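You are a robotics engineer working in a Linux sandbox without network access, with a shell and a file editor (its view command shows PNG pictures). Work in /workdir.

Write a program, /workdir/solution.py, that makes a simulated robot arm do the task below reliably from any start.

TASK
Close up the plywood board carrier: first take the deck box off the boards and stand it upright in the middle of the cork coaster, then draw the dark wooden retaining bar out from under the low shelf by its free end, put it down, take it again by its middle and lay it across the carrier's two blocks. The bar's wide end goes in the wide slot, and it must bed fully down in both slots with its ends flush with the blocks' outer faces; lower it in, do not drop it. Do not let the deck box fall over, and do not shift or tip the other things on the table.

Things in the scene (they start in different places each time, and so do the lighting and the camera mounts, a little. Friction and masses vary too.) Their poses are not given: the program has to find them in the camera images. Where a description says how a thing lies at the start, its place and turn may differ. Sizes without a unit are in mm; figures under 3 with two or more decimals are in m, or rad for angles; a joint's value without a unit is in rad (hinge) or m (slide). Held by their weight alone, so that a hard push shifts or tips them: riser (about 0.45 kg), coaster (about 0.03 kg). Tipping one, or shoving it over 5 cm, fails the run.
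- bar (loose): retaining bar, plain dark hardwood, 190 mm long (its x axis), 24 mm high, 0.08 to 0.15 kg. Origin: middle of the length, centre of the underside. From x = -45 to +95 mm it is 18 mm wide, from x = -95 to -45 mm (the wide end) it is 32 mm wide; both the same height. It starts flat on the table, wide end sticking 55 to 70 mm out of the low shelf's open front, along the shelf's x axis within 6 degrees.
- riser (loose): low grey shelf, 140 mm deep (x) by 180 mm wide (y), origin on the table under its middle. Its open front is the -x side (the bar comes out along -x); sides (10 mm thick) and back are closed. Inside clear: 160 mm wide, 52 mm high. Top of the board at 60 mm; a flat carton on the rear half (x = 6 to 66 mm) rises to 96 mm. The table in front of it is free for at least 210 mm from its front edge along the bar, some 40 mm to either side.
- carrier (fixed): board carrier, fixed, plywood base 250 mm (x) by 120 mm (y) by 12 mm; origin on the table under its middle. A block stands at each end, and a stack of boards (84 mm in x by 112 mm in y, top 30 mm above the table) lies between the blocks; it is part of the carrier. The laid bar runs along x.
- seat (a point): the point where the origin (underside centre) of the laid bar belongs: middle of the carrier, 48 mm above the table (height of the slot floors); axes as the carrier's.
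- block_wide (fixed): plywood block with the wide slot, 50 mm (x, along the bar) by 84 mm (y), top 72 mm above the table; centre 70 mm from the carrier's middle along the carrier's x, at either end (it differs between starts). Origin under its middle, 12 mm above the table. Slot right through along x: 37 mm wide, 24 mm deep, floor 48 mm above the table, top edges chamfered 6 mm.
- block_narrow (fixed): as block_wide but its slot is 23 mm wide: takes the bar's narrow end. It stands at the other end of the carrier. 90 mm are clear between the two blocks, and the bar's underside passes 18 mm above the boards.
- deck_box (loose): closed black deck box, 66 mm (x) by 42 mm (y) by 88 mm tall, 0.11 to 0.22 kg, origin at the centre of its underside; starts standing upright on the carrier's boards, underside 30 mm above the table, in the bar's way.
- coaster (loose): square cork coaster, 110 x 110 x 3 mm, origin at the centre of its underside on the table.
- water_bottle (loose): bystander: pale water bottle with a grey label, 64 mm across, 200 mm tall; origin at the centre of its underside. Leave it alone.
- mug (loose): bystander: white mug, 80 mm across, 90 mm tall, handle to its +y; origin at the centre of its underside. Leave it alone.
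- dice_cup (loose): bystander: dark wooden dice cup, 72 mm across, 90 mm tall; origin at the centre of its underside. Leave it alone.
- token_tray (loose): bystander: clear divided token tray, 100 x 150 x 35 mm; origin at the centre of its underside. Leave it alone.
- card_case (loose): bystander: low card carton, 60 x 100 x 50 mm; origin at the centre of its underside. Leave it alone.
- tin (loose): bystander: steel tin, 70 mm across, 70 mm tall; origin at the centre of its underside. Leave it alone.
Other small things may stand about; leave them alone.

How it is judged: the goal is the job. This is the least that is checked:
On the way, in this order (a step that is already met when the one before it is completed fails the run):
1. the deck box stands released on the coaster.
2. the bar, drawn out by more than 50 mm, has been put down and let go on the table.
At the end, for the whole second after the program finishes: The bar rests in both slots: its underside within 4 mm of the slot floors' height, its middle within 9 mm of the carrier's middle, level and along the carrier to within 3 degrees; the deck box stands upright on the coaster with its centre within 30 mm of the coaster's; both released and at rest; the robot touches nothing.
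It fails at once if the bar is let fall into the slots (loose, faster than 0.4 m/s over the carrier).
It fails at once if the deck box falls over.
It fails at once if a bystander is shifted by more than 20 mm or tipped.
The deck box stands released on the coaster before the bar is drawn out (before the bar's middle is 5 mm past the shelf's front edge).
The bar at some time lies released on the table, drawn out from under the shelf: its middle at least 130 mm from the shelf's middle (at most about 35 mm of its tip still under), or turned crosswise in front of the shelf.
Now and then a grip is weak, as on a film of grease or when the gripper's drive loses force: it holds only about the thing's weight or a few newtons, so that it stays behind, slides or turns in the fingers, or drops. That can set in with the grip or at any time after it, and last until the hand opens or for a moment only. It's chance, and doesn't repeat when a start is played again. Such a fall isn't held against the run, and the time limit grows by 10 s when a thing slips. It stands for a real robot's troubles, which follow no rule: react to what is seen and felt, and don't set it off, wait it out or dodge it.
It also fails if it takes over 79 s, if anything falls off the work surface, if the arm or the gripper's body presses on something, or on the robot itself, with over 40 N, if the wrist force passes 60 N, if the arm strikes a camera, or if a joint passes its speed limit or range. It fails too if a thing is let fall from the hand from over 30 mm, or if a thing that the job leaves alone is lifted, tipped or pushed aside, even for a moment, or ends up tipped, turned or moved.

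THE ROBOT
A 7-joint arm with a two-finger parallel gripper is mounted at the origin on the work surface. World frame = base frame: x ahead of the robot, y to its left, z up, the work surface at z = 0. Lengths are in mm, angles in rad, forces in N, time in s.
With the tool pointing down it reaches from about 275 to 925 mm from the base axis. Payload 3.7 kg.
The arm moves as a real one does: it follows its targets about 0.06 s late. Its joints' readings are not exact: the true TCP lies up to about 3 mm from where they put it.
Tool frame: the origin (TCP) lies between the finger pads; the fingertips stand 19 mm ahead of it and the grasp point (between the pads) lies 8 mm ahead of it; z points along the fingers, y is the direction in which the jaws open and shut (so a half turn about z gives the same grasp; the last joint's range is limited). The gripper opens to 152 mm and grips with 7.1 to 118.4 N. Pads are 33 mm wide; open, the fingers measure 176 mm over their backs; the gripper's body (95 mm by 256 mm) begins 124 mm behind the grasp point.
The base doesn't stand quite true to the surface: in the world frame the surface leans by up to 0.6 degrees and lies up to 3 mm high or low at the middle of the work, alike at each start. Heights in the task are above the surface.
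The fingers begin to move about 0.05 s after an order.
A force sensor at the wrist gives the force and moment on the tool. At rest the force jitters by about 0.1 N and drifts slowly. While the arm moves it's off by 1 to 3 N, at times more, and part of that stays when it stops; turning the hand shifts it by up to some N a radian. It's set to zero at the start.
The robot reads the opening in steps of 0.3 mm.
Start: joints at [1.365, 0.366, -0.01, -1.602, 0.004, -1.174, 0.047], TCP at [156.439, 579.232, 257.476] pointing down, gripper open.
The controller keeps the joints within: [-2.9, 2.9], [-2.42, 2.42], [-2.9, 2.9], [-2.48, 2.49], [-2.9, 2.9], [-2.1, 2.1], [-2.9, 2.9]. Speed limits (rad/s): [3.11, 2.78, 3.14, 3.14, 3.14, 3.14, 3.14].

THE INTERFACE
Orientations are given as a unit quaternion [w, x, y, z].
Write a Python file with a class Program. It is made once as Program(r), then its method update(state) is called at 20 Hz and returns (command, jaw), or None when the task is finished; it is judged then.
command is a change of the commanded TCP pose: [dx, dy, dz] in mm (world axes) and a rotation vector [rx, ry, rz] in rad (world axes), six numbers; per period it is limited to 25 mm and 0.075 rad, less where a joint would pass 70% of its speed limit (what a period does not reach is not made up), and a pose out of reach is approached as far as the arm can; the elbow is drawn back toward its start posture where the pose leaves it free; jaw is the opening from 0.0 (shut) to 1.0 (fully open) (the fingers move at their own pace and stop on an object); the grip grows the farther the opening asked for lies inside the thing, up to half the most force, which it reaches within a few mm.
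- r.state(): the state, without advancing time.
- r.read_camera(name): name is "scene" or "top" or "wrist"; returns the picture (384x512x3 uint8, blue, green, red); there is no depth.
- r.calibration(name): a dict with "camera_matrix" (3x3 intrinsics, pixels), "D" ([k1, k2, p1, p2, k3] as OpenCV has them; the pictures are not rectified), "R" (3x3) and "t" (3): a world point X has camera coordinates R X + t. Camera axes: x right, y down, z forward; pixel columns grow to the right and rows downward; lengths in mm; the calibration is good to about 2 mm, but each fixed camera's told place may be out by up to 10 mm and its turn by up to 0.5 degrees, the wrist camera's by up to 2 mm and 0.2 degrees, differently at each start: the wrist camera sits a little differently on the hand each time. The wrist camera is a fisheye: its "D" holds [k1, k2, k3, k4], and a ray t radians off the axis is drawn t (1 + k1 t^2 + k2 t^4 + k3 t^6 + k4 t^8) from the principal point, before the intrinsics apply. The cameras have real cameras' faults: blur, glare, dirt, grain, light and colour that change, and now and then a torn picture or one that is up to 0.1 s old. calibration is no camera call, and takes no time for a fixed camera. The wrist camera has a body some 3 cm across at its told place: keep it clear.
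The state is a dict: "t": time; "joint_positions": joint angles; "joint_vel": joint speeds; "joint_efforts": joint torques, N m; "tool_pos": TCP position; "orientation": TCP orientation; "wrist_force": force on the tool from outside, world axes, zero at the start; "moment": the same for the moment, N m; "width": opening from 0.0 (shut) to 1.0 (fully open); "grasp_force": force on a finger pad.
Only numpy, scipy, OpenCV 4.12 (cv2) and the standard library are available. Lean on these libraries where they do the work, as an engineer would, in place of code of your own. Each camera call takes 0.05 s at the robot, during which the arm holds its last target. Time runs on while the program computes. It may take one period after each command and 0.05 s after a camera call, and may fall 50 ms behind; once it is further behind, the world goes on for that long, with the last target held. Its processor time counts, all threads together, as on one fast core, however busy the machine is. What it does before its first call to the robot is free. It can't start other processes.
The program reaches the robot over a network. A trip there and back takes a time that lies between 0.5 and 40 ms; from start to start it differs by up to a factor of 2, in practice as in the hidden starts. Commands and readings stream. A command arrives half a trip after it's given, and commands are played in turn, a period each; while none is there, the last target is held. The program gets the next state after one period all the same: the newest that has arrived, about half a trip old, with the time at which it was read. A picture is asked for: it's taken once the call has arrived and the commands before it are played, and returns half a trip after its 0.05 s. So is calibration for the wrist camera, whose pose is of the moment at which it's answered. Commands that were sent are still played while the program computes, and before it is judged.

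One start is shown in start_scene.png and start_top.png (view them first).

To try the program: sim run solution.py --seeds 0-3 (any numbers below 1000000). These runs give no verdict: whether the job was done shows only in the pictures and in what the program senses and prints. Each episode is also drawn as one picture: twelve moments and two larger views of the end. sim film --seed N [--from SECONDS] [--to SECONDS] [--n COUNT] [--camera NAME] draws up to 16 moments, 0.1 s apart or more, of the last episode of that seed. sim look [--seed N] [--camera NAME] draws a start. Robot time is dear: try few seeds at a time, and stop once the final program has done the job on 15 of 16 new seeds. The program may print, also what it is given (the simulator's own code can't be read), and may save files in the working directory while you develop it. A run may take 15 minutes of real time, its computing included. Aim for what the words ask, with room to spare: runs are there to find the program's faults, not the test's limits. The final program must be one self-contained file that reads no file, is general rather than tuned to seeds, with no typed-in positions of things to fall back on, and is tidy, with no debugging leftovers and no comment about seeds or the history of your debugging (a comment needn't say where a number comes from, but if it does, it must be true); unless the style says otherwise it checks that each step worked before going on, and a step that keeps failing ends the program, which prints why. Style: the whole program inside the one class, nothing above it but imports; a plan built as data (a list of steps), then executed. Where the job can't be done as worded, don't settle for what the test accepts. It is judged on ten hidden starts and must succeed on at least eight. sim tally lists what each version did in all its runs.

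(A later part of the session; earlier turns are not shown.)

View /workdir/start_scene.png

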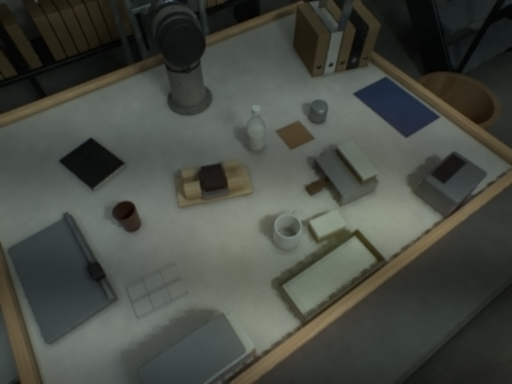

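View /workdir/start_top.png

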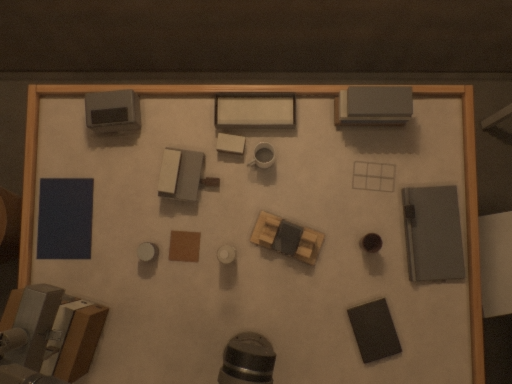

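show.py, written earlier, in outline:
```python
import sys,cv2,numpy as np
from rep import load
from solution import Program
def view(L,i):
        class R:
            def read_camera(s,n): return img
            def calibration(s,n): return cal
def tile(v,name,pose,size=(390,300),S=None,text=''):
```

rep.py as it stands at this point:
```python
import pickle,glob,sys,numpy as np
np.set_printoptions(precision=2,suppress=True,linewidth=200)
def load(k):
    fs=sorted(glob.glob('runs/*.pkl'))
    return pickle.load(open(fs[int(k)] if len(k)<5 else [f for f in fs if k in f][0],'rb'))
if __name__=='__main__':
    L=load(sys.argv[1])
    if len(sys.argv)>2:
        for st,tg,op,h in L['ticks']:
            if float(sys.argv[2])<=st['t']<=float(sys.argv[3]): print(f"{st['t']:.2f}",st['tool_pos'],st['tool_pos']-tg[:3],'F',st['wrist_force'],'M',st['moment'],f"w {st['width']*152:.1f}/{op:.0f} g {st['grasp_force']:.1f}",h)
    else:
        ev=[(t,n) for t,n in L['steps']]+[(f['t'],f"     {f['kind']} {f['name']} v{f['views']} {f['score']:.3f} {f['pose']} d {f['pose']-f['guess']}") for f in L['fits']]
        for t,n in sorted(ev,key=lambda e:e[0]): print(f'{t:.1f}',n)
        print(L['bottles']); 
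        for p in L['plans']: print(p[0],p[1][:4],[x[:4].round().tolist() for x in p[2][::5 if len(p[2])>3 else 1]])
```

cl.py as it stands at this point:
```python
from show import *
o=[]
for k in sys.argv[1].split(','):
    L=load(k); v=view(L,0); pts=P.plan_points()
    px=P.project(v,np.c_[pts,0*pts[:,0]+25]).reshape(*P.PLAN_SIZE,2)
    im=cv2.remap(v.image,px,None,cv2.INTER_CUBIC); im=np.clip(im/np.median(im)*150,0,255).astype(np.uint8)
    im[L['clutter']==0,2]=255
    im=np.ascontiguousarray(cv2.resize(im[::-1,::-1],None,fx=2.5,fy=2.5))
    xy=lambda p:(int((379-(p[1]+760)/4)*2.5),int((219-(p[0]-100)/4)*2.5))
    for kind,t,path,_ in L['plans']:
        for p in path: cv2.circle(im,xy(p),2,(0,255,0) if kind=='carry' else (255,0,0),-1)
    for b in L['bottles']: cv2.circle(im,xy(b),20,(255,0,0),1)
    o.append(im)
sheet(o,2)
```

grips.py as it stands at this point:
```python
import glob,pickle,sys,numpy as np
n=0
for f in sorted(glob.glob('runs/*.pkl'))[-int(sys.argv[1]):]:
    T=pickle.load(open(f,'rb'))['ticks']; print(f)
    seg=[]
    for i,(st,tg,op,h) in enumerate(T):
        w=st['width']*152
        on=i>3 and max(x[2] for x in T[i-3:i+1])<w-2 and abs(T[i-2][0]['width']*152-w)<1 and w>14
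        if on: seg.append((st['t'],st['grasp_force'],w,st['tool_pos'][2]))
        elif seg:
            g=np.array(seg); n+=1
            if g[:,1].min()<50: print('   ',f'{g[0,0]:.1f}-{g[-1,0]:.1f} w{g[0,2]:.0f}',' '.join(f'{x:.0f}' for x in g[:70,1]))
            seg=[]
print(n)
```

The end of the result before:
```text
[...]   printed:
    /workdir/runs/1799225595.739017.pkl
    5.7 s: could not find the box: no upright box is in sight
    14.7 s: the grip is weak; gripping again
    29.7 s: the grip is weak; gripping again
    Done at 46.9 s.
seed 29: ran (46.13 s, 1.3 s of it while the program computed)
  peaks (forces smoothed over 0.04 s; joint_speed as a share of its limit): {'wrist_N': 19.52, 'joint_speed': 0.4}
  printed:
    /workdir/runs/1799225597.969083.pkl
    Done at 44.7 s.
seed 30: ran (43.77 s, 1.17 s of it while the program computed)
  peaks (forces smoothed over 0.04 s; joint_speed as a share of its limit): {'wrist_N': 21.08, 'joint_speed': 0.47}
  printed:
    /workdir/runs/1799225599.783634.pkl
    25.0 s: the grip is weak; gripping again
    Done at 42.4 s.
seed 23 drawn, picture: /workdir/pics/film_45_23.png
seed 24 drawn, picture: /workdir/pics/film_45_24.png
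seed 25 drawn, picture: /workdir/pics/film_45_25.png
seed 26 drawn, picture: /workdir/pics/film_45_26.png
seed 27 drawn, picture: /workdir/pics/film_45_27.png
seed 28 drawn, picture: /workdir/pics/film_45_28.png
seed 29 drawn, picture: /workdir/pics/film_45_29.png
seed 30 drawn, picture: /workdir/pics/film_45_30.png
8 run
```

```bash
cd /workdir; cat > summ.py <<'E'
from show import *
import glob,pickle
o=[]
for f in sorted(glob.glob('runs/*.pkl'))[-int(sys.argv[1]):]:
    L=pickle.load(open(f,'rb')); F=L['fits']; k=f[-10:-4]
    car=[x['score'] for x in F if x['name']=='carrier' and x['k'].get('free')==(0,1,2,3)]
    b,c=[x for x in F if x['name']=='bar'][-1],F[-1]
    mins={n:round(min(x['score'] for x in F if x['name']==n),2) for n in ('coaster','box','shelf','bar')}
    P.poses=L['poses'];P.bottles=L['bottles']
    H=np.array([np.r_[t[0]['tool_pos'],t[1][3:]] for t in L['ticks']])
    lat=max(np.linalg.norm(t[0]['wrist_force'][:2]) for t in L['ticks'])
    print(k,'slot margin',round(abs(car[0]-car[1]),3),'seat',P.to_local(c['pose'],b['pose'][:3])[:2],'box',(L['poses']['box']-L['poses']['coaster'])[:2],mins,'bottles',len(P.bottles),'bodygap',P.body_gap(H).min().round(),'lat',lat.round(1),'z',round(L['poses']['carrier'][2],1),round(L['poses']['coaster'][2],1),'tipmin',(H[:,2].min()-19).round(1))
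    v=view(L,b['views'][-1]); o.append(tile(v,'carrier',c['pose'],text=k))
sheet(o,4)
E
python3 summ.py 8; python3 rep.py 739017 | head -14 | cut -c1-130; cp m.png m1.png; python3 show.py 739017 box,carrier 0 12; cp m.png m2.png; python3 cl.py -1,-2,-3,-4,-5,-6,-7,-8
```

View /workdir/m1.png

View /workdir/m2.png

View /workdir/m.png

View /workdir/pics/film_45_24.png

```text
756687 slot margin 0.037 seat [0.64 0.74] box [0.01 0.28] {'coaster': np.float64(0.59), 'box': np.float64(0.37), 'shelf': np.float64(0.36), 'bar': np.float64(0.32)} bottles 1 bodygap 120.0 lat 7.5 z 2.7 3.7 tipmin 9.4
760074 slot margin 0.022 seat [-1.25 -1.57] box [ 0.32 -0.51] {'coaster': np.float64(0.66), 'box': np.float64(0.31), 'shelf': np.float64(0.46), 'bar': np.float64(0.28)} bottles 1 bodygap 47.0 lat 7.9 z -0.5 -0.2 tipmin 5.6
766179 slot margin 0.045 seat [0.4  0.28] box [-2.7  -0.94] {'coaster': np.float64(0.51), 'box': np.float64(0.39), 'shelf': np.float64(0.43), 'bar': np.float64(0.32)} bottles 1 bodygap 42.0 lat 11.7 z -0.6 1.7 tipmin 2.2
864202 slot margin 0.022 seat [-0.99 -0.78] box [ 2.13 -0.9 ] {'coaster': np.float64(0.64), 'box': np.float64(0.49), 'shelf': np.float64(0.48), 'bar': np.float64(0.41)} bottles 1 bodygap 32.0 lat 4.3 z -0.8 1.8 tipmin 7.3
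558296 slot margin 0.039 seat [-0.2  -0.61] box [ 1.69 -0.14] {'coaster': np.float64(0.6), 'box': np.float64(0.41), 'shelf': np.float64(0.47), 'bar': np.float64(0.33)} bottles 1 bodygap 44.0 lat 5.0 z -0.0 -0.0 tipmin 5.8
739017 slot margin 0.029 seat [-0.54  0.62] box [-1.29 -1.28] {'coaster': np.float64(0.57), 'box': np.float64(0.29), 'shelf': np.float64(0.4), 'bar': np.float64(0.08)} bottles 1 bodygap 23.0 lat 5.5 z -0.5 0.3 tipmin 6.2
969083 slot margin 0.045 seat [-1.17 -1.91] box [ 0.62 -0.45] {'coaster': np.float64(0.67), 'box': np.float64(0.47), 'shelf': np.float64(0.52), 'bar': np.float64(0.32)} bottles 1 bodygap 39.0 lat 4.4 z -0.2 2.8 tipmin 8.7
783634 slot margin 0.059 seat [ 0.58 -0.67] box [-0.37 -1.89] {'coaster': np.float64(0.69), 'box': np.float64(0.57), 'shelf': np.float64(0.5), 'bar': np.float64(0.3)} bottles 1 bodygap 22.0 lat 4.9 z -0.8 -0.2 tipmin 5.5
0.0 survey the table
5.7 find the box
5.7      fit coaster v[2, 3] 0.569 [347.09 258.29   0.     0.28   0.     0.  ] d [  9.32 -10.77   0.    -0.01   0.     0.  ]
5.7      fit carrier v[2, 3] 0.311 [532.57 -45.77   0.     1.83   0.     0.  ] d [  7.13 -10.45   0.     0.     0.     0.  ]
5.7      fit box v[2, 3] 0.289 [543.52 -45.42  30.     1.45   0.     0.  ] d [10.95  0.35  0.   -0.38  0.    0.  ]
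6.3 find the box
9.7 take the box
9.7      fit box v[4, 5] 0.318 [544.14 -45.5    1.     1.38   0.     0.  ] d [11.58  0.27  0.   -0.45  0.    0.  ]
9.7      fit box v[4, 5] 0.335 [542.55 -45.37  30.     1.41   0.     0.  ] d [ 9.99  0.39  0.   -0.41  0.    0.  ]
12.0      refine carrier v[4, 5, 6] 0.445 [531.1  -45.92  -0.49   1.83   0.     0.  ] d [-1.46 -0.15 -0.49  0.    0.    0.  ]
12.0      refine carrier v[4, 5, 6] 0.416 [531.07 -45.89  -0.87   4.97   0.     0.  ] d [-1.49 -0.12 -0.87  0.    0.    0.  ]
12.0      fit box v[4, 5, 6] 0.364 [541.63 -45.42  29.51   1.44   0.     0.  ] d [-0.93 -0.05  0.    0.03  0.    0.  ]
12.0      refine box v[6] 0.487 [541.37 -44.97  29.51   1.45   0.     0.  ] d [-0.25  0.46  0.    0.01  0.    0.  ]
15.5 stand the box on the coaster
```

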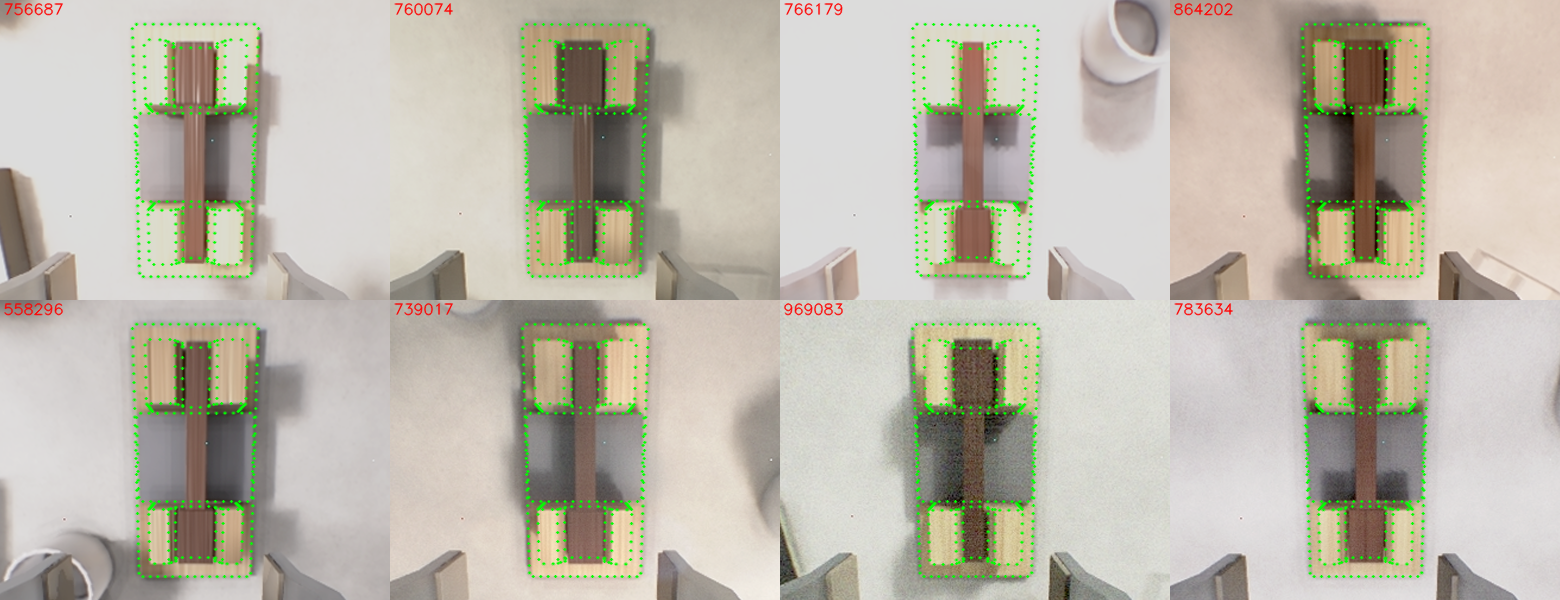

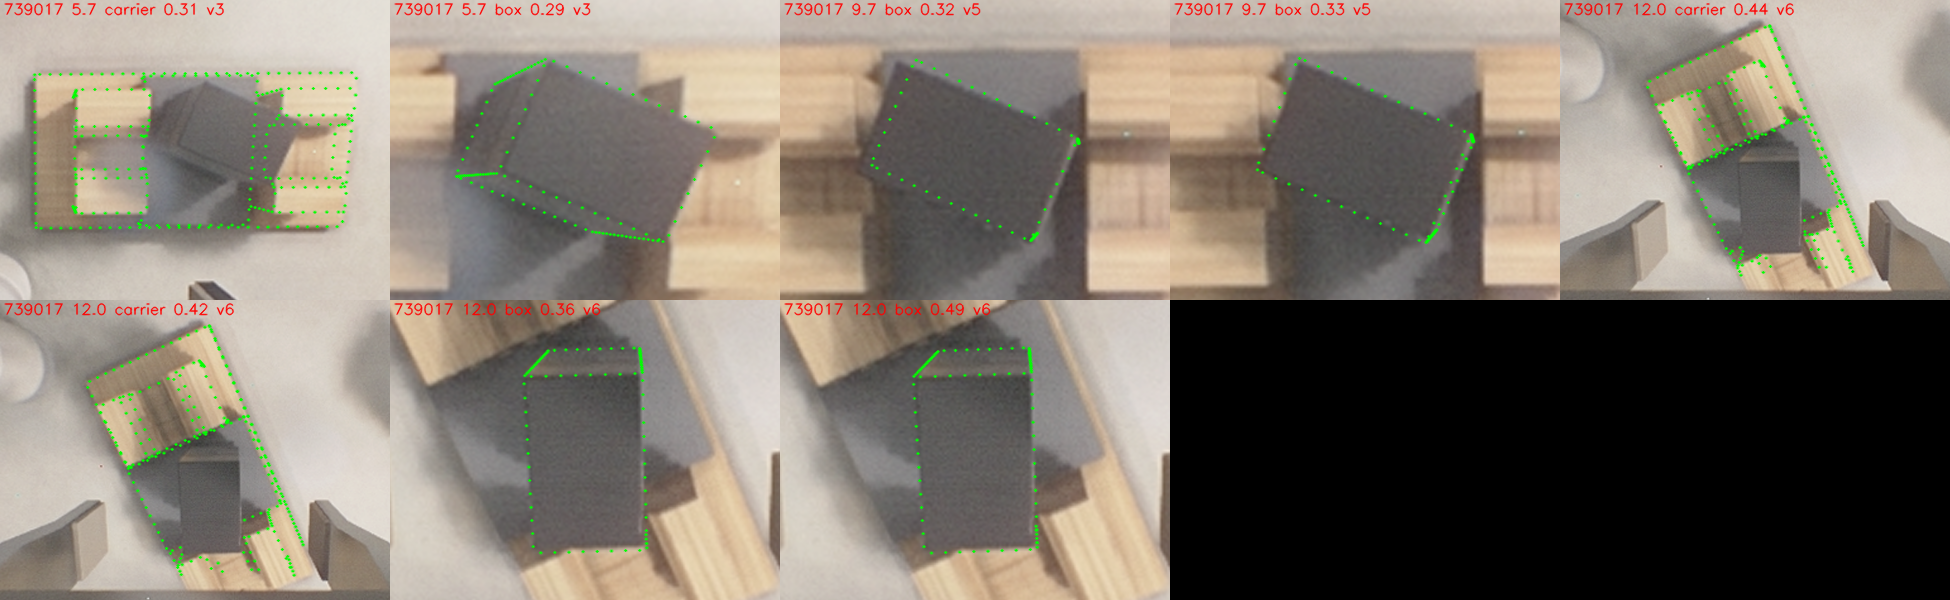

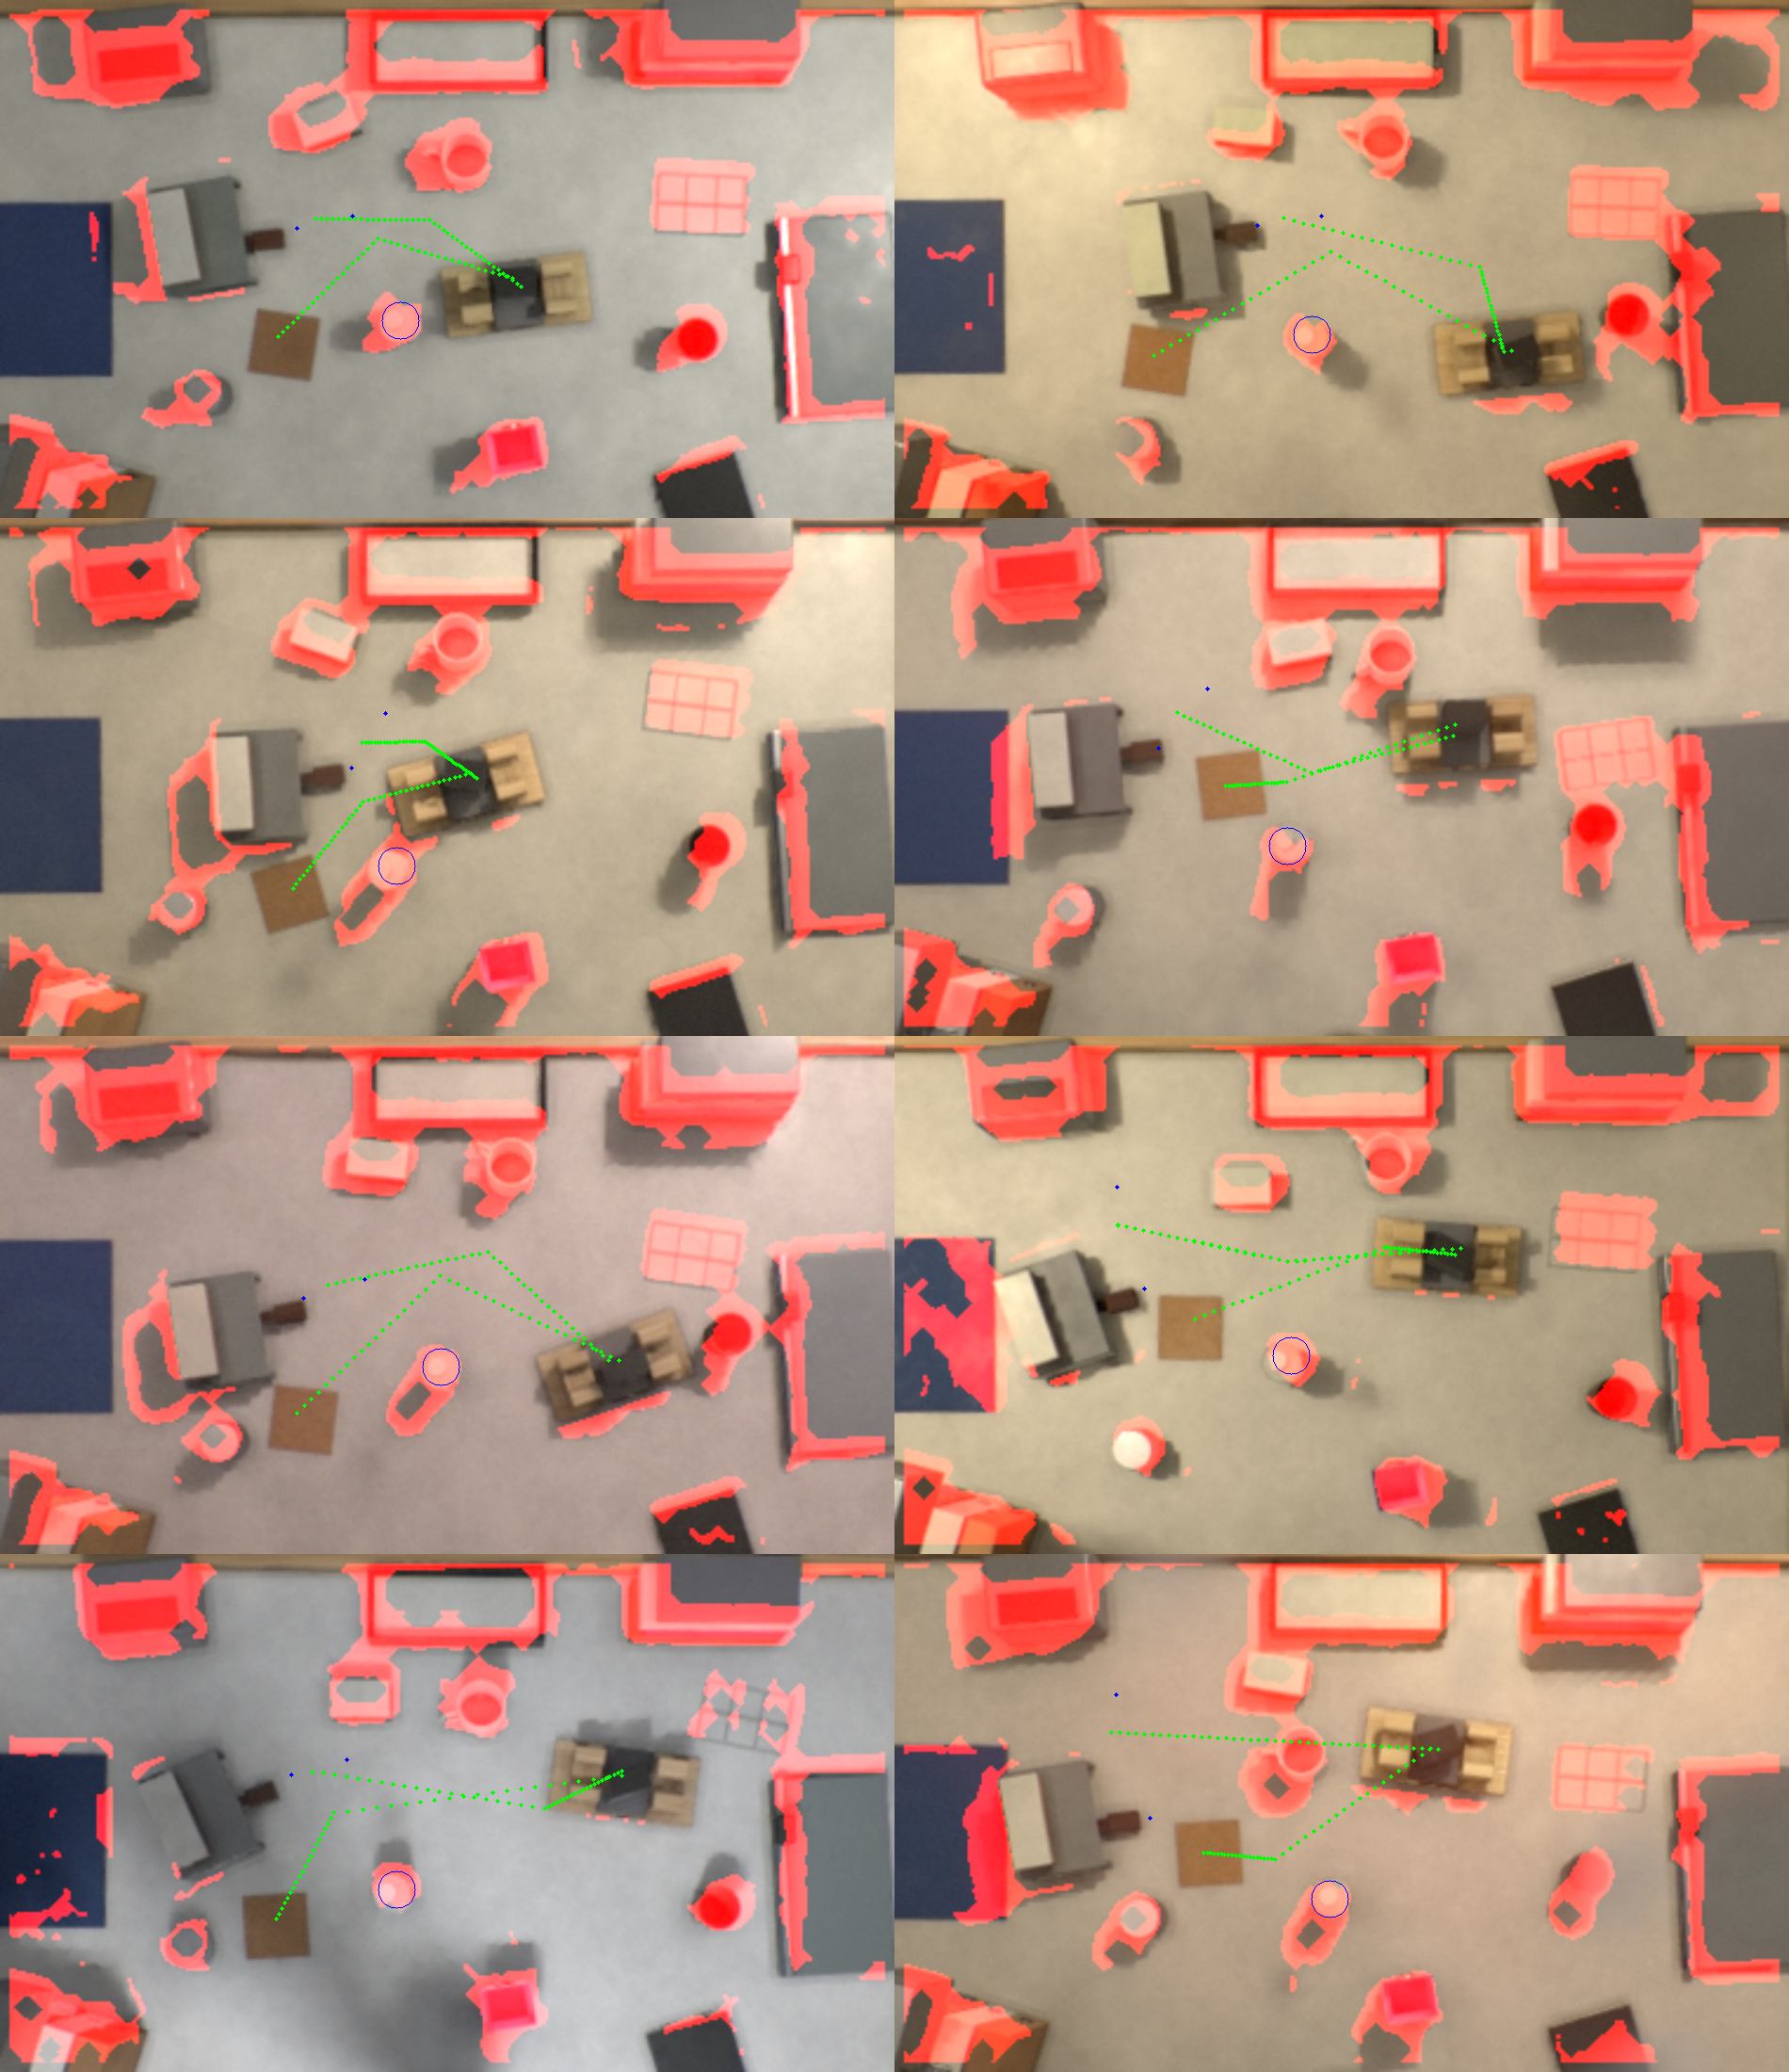

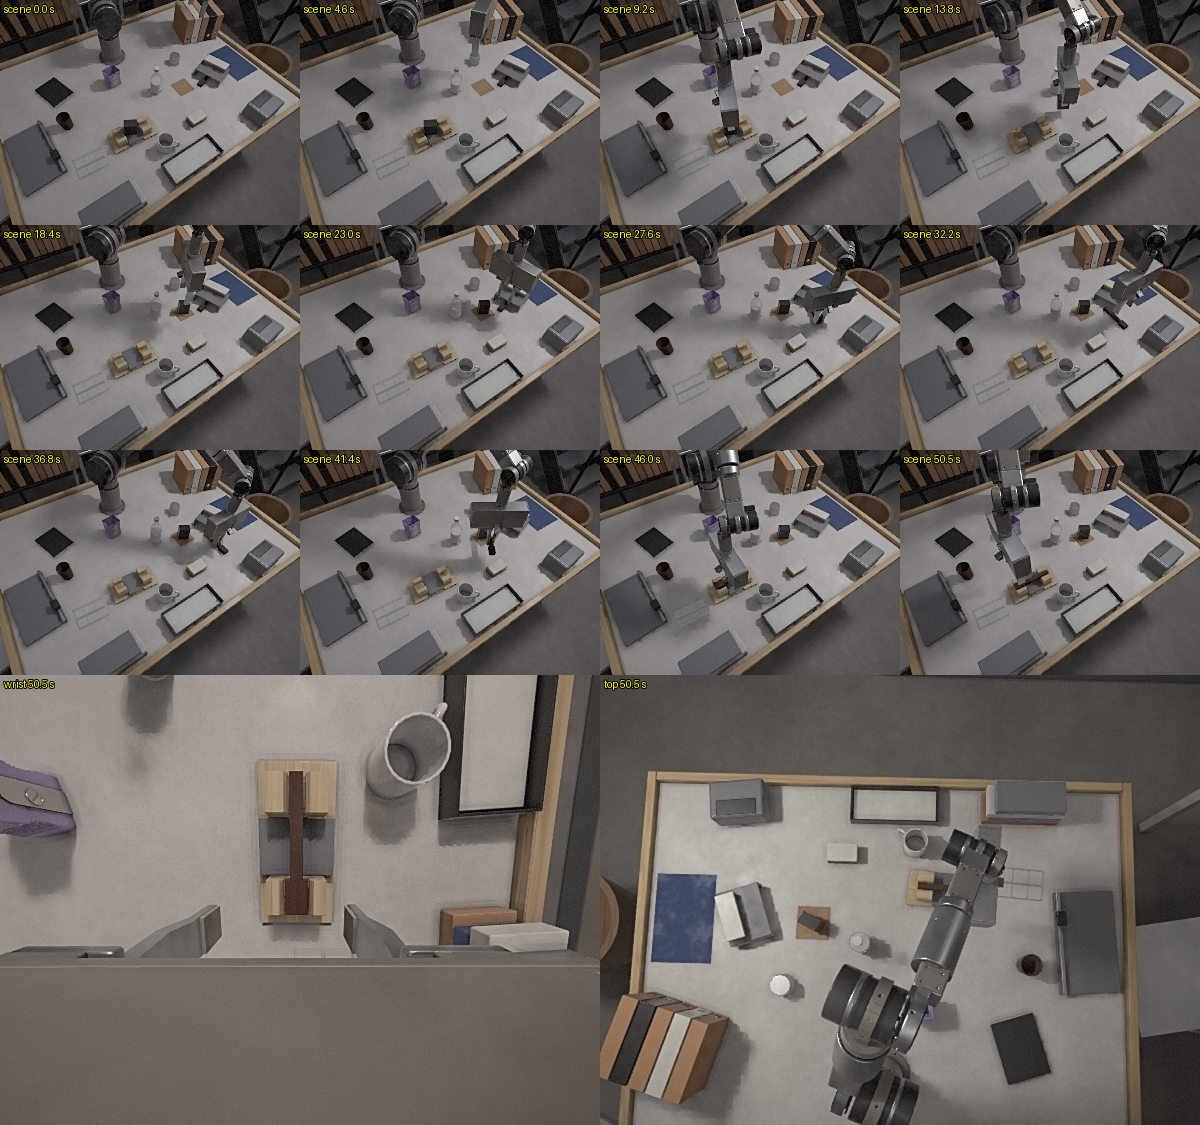

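```bash
cd /workdir; cat > stats.py <<'E'
from show import *
import glob,pickle
seen=set()
for f in sorted(glob.glob('runs/*.pkl')):
    L=pickle.load(open(f,'rb'))
    if 'mount' not in L or not L['bottles']: continue
    key=tuple(np.round(L['views'][0][2]['t'],1))
    if key in seen: continue
    seen.add(key); P.poses=L['poses']; P.bottles=L['bottles']; c=P.poses['carrier']
    g=P.body_gap(P.pose(*P.to_world(c,(-11,0,73)),c[3])[None])[0]
    F=[x for x in L['fits'] if x['name']=='box' and x['kind']=='fit' and x['a'][0]==21]
    m=''
    if F:
        x=F[0]; V=[view(L,i) for i in x['views']]
        for v,s in zip(V,x['screens']): v.screens=s
        r=P.search('box',V,x['guess'],P.grid(P.span(21,3),P.span(21,3)),P.span(np.pi/2,4.5/33),4)
        r=sorted([P.refine('box',V,p) for _,p in r],key=lambda a:-a[0]); m=[(round(float(s),2),round(float(P.wrap(p[3]-c[3],np.pi)),2)) for s,p in r]
    print(f[-10:-4],len(P.bottles),P.to_local(c,[*P.bottles[0],0])[:2].round(),g.round(),m)
E
python3 stats.py; python3 rep.py 739017 | awk '$1>28 && $1<40' | cut -c1-130; python3 grips.py 16
```

```text
163264 1 [-157. -166.] 91.0 [(0.59, 0.36), (0.39, -1.18), (0.36, -1.26), (0.26, -1.5)]
163270 1 [243.  70.] 192.0 [(0.47, -0.17), (0.25, 1.41), (0.25, 1.45), (0.18, -0.99)]
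163274 1 [151. 189.] 115.0 [(0.55, 0.2), (0.35, -1.44), (0.34, -0.17), (0.32, 1.24)]
163527 1 [-334.  -30.] 261.0 [(0.56, 0.01), (0.4, 1.57), (0.35, 1.49), (0.22, -0.43)]
853363 1 [-295. -269.] 260.0 [(0.49, -0.42), (0.38, 1.13), (0.38, 1.13), (0.27, -1.17)]
916029 1 [158. 229.] 143.0 [(0.41, 0.34), (0.31, -1.23), (0.31, -1.23), (0.2, 1.44)]
919881 1 [-296. -156.] 224.0 [(0.45, -0.46), (0.38, 1.13), (0.37, 1.14), (0.23, 0.03)]
925751 1 [146. 148.] 96.0 [(0.46, 0.26), (0.32, -1.32), (0.31, -1.32), (0.24, 1.08)]
144590 1 [-249.  -90.] 176.0 [(0.55, 0.38), (0.41, -1.15), (0.41, -1.15), (0.27, 1.19)]
146536 1 [-251. -120.] 178.0 [(0.51, -0.39), (0.36, 1.21), (0.36, 1.2), (0.24, 0.86)]
164575 1 [-293.  -86.] 219.0 [(0.52, 0.26), (0.35, -1.48), (0.35, -1.46), (0.24, 0.98)]
227006 1 [204.  47.] 153.0 [(0.5, -0.32), (0.36, 1.17), (0.31, 1.2), (0.22, 0.15)]
815292 1 [-245.  -98.] 172.0 [(0.58, 0.16), (0.37, -1.38), (0.37, -1.42), (0.26, 0.69)]
832275 1 [ 24. 283.] 140.0 [(0.59, 0.2), (0.38, -1.37), (0.38, -1.37), (0.26, -1.09)]
879557 1 [-363.   85.] 289.0 [(0.56, 0.41), (0.42, -1.19), (0.41, -1.21), (0.29, 1.04)]
756687 1 [142. 274.] 165.0 [(0.43, 0.42), (0.26, -1.1), (0.25, -1.12), (0.19, 1.52)]
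760074 1 [-364. -247.] 313.0 [(0.33, 0.44), (0.23, -1.56), (0.23, -1.56), (0.21, -0.01)]
766179 1 [266. 201.] 226.0 [(0.39, -0.37), (0.28, 1.19), (0.27, 1.17)]
864202 1 [-284.   84.] 210.0 [(0.51, 0.04), (0.37, -1.55), (0.37, -1.55), (0.26, -1.21)]
558296 1 [-301. -172.] 232.0 [(0.44, -0.07), (0.38, 1.36), (0.38, 1.44), (0.27, -1.27)]
739017 1 [160. 110.] 109.0 [(0.36, -0.39), (0.33, 1.19), (0.33, 1.55), (0.33, 1.19)]
969083 1 [-334.   61.] 260.0 [(0.51, 0.23), (0.45, -1.31), (0.44, -1.32), (0.23, -0.52)]
783634 1 [198.  34.] 147.0 [(0.61, -0.05), (0.4, 1.45), (0.36, -1.53), (0.27, -1.26)]
30.5 draw the bar out
33.7 check the draw
35.8 find the bar
35.8 take the bar's middle
35.8      fit bar v[12] 0.355 [584.88 147.38   0.34   2.47   0.     0.  ] d [ 0.07 -0.6   0.    0.    0.    0.  ]
37.0      fit bar v[13] 0.304 [585.46 146.96   0.34   2.47   0.     0.  ] d [ 0.58 -0.42  0.    0.    0.    0.  ]
39.7 lay the bar
runs/1799225049.925751.pkl
    32.2-32.3 w18 59 59 44 34
    33.0-37.3 w18 59 59 59 59 59 59 59 59 59 59 44 12 10 59 59 59 59 59 59 59 59 59 59 59 59 59 59 59 59 59 59 59 59 59 59 59 59 59 59 59 59 59 59 59 59 59 59 59 59 59 59 59 59 59 59 59 59 59 59 59 59 59 59 59 59 59 59 59 59 59
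runs/1799225296.144590.pkl
    15.9-18.9 w42 59 59 59 59 59 59 59 59 59 59 59 59 59 59 59 59 59 59 59 59 59 59 59 59 59 59 59 59 59 59 59 59 59 59 59 59 59 59 59 59 59 59 59 59 59 59 59 59 59 59 59 59 59 59 0 0 0 0 0
runs/1799225296.146536.pkl
    10.2-13.0 w42 59 59 59 59 59 59 59 59 59 59 59 59 59 59 59 59 59 59 59 59 59 59 59 59 59 59 59 59 59 59 59 59 59 59 59 59 59 59 59 59 59 59 59 59 59 59 59 59 59 59 3 0 0 0 0
runs/1799225296.164575.pkl
    11.7-15.7 w42 59 59 59 59 59 59 59 59 59 59 59 59 59 59 59 59 59 59 59 59 59 59 59 59 59 59 59 59 59 59 59 59 59 59 59 59 59 59 59 59 59 59 59 59 59 59 59 59 59 59 59 59 59 59 59 59 59 59 59 59 59 59 59 59 59 59 59 59 59 59
runs/1799225296.227006.pkl
    10.5-12.6 w42 59 59 59 59 59 59 59 59 59 59 59 59 59 59 59 59 59 59 59 59 59 59 59 59 59 59 59 59 59 59 59 59 59 59 59 59 59 0 0 0 0 0
runs/1799225343.815292.pkl
    33.7-36.1 w18 59 59 59 59 59 59 59 59 59 59 59 59 59 59 59 59 59 59 59 59 59 59 59 59 59 59 59 59 59 59 59 59 59 59 59 59 59 59 59 59 59 59 59 59 0 0 0 0 0
    59.3-59.8 w24 59 33 6 4 3 3 3 3 3 3 3
runs/1799225343.832275.pkl
    11.6-11.7 w42 59 59 59 36
    12.4-12.5 w42 59 59 59 20
    35.0-37.3 w18 59 59 59 59 59 59 59 59 59 59 59 59 59 59 59 59 59 59 59 59 59 59 59 59 59 59 59 59 59 59 59 59 59 59 59 59 59 59 59 59 59 59 0 0 0 0 0
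runs/1799225343.879557.pkl
    11.2-11.4 w42 59 59 59 29
    12.1-12.2 w42 59 59 59 22
    12.8-13.0 w42 59 59 59 14
    45.2-50.0 w18 59 59 59 59 59 59 59 59 59 59 59 59 59 59 59 59 59 59 59 59 59 59 59 59 59 59 59 59 59 59 59 59 59 59 59 59 59 59 59 59 59 59 59 59 59 59 59 59 59 59 59 59 59 59 59 59 59 59 59 59 59 59 59 59 59 59 59 59 59 59
runs/1799225556.756687.pkl
    34.5-34.6 w18 59 59 26 16
runs/1799225556.760074.pkl
    27.3-27.4 w32 59 59 59 11
runs/1799225556.766179.pkl
    35.3-37.5 w18 59 59 59 59 59 59 59 44 21 19 19 19 19 19 19 19 19 19 19 19 19 19 19 19 19 19 19 19 19 19 19 19 19 19 19 19 19 19 19 19 19 21 20 19
runs/1799225556.864202.pkl
runs/1799225594.558296.pkl
    11.9-12.0 w42 59 59 59 22
    12.7-12.8 w42 59 59 59 22
    13.5-17.2 w42 59 59 59 59 59 59 59 59 59 59 59 59 59 59 59 59 59 59 59 59 59 59 59 59 59 59 59 59 59 59 59 59 59 20 13 59 59 59 59 59 59 59 59 59 59 59 59 59 59 59 59 59 59 59 59 59 59 59 59 59 59 59 59 59 59 59 59 59 59 59
runs/1799225595.739017.pkl
    29.5-29.6 w32 59 59 44 9
runs/1799225597.969083.pkl
runs/1799225599.783634.pkl
    24.8-24.9 w32 59 59 59 22
67
```

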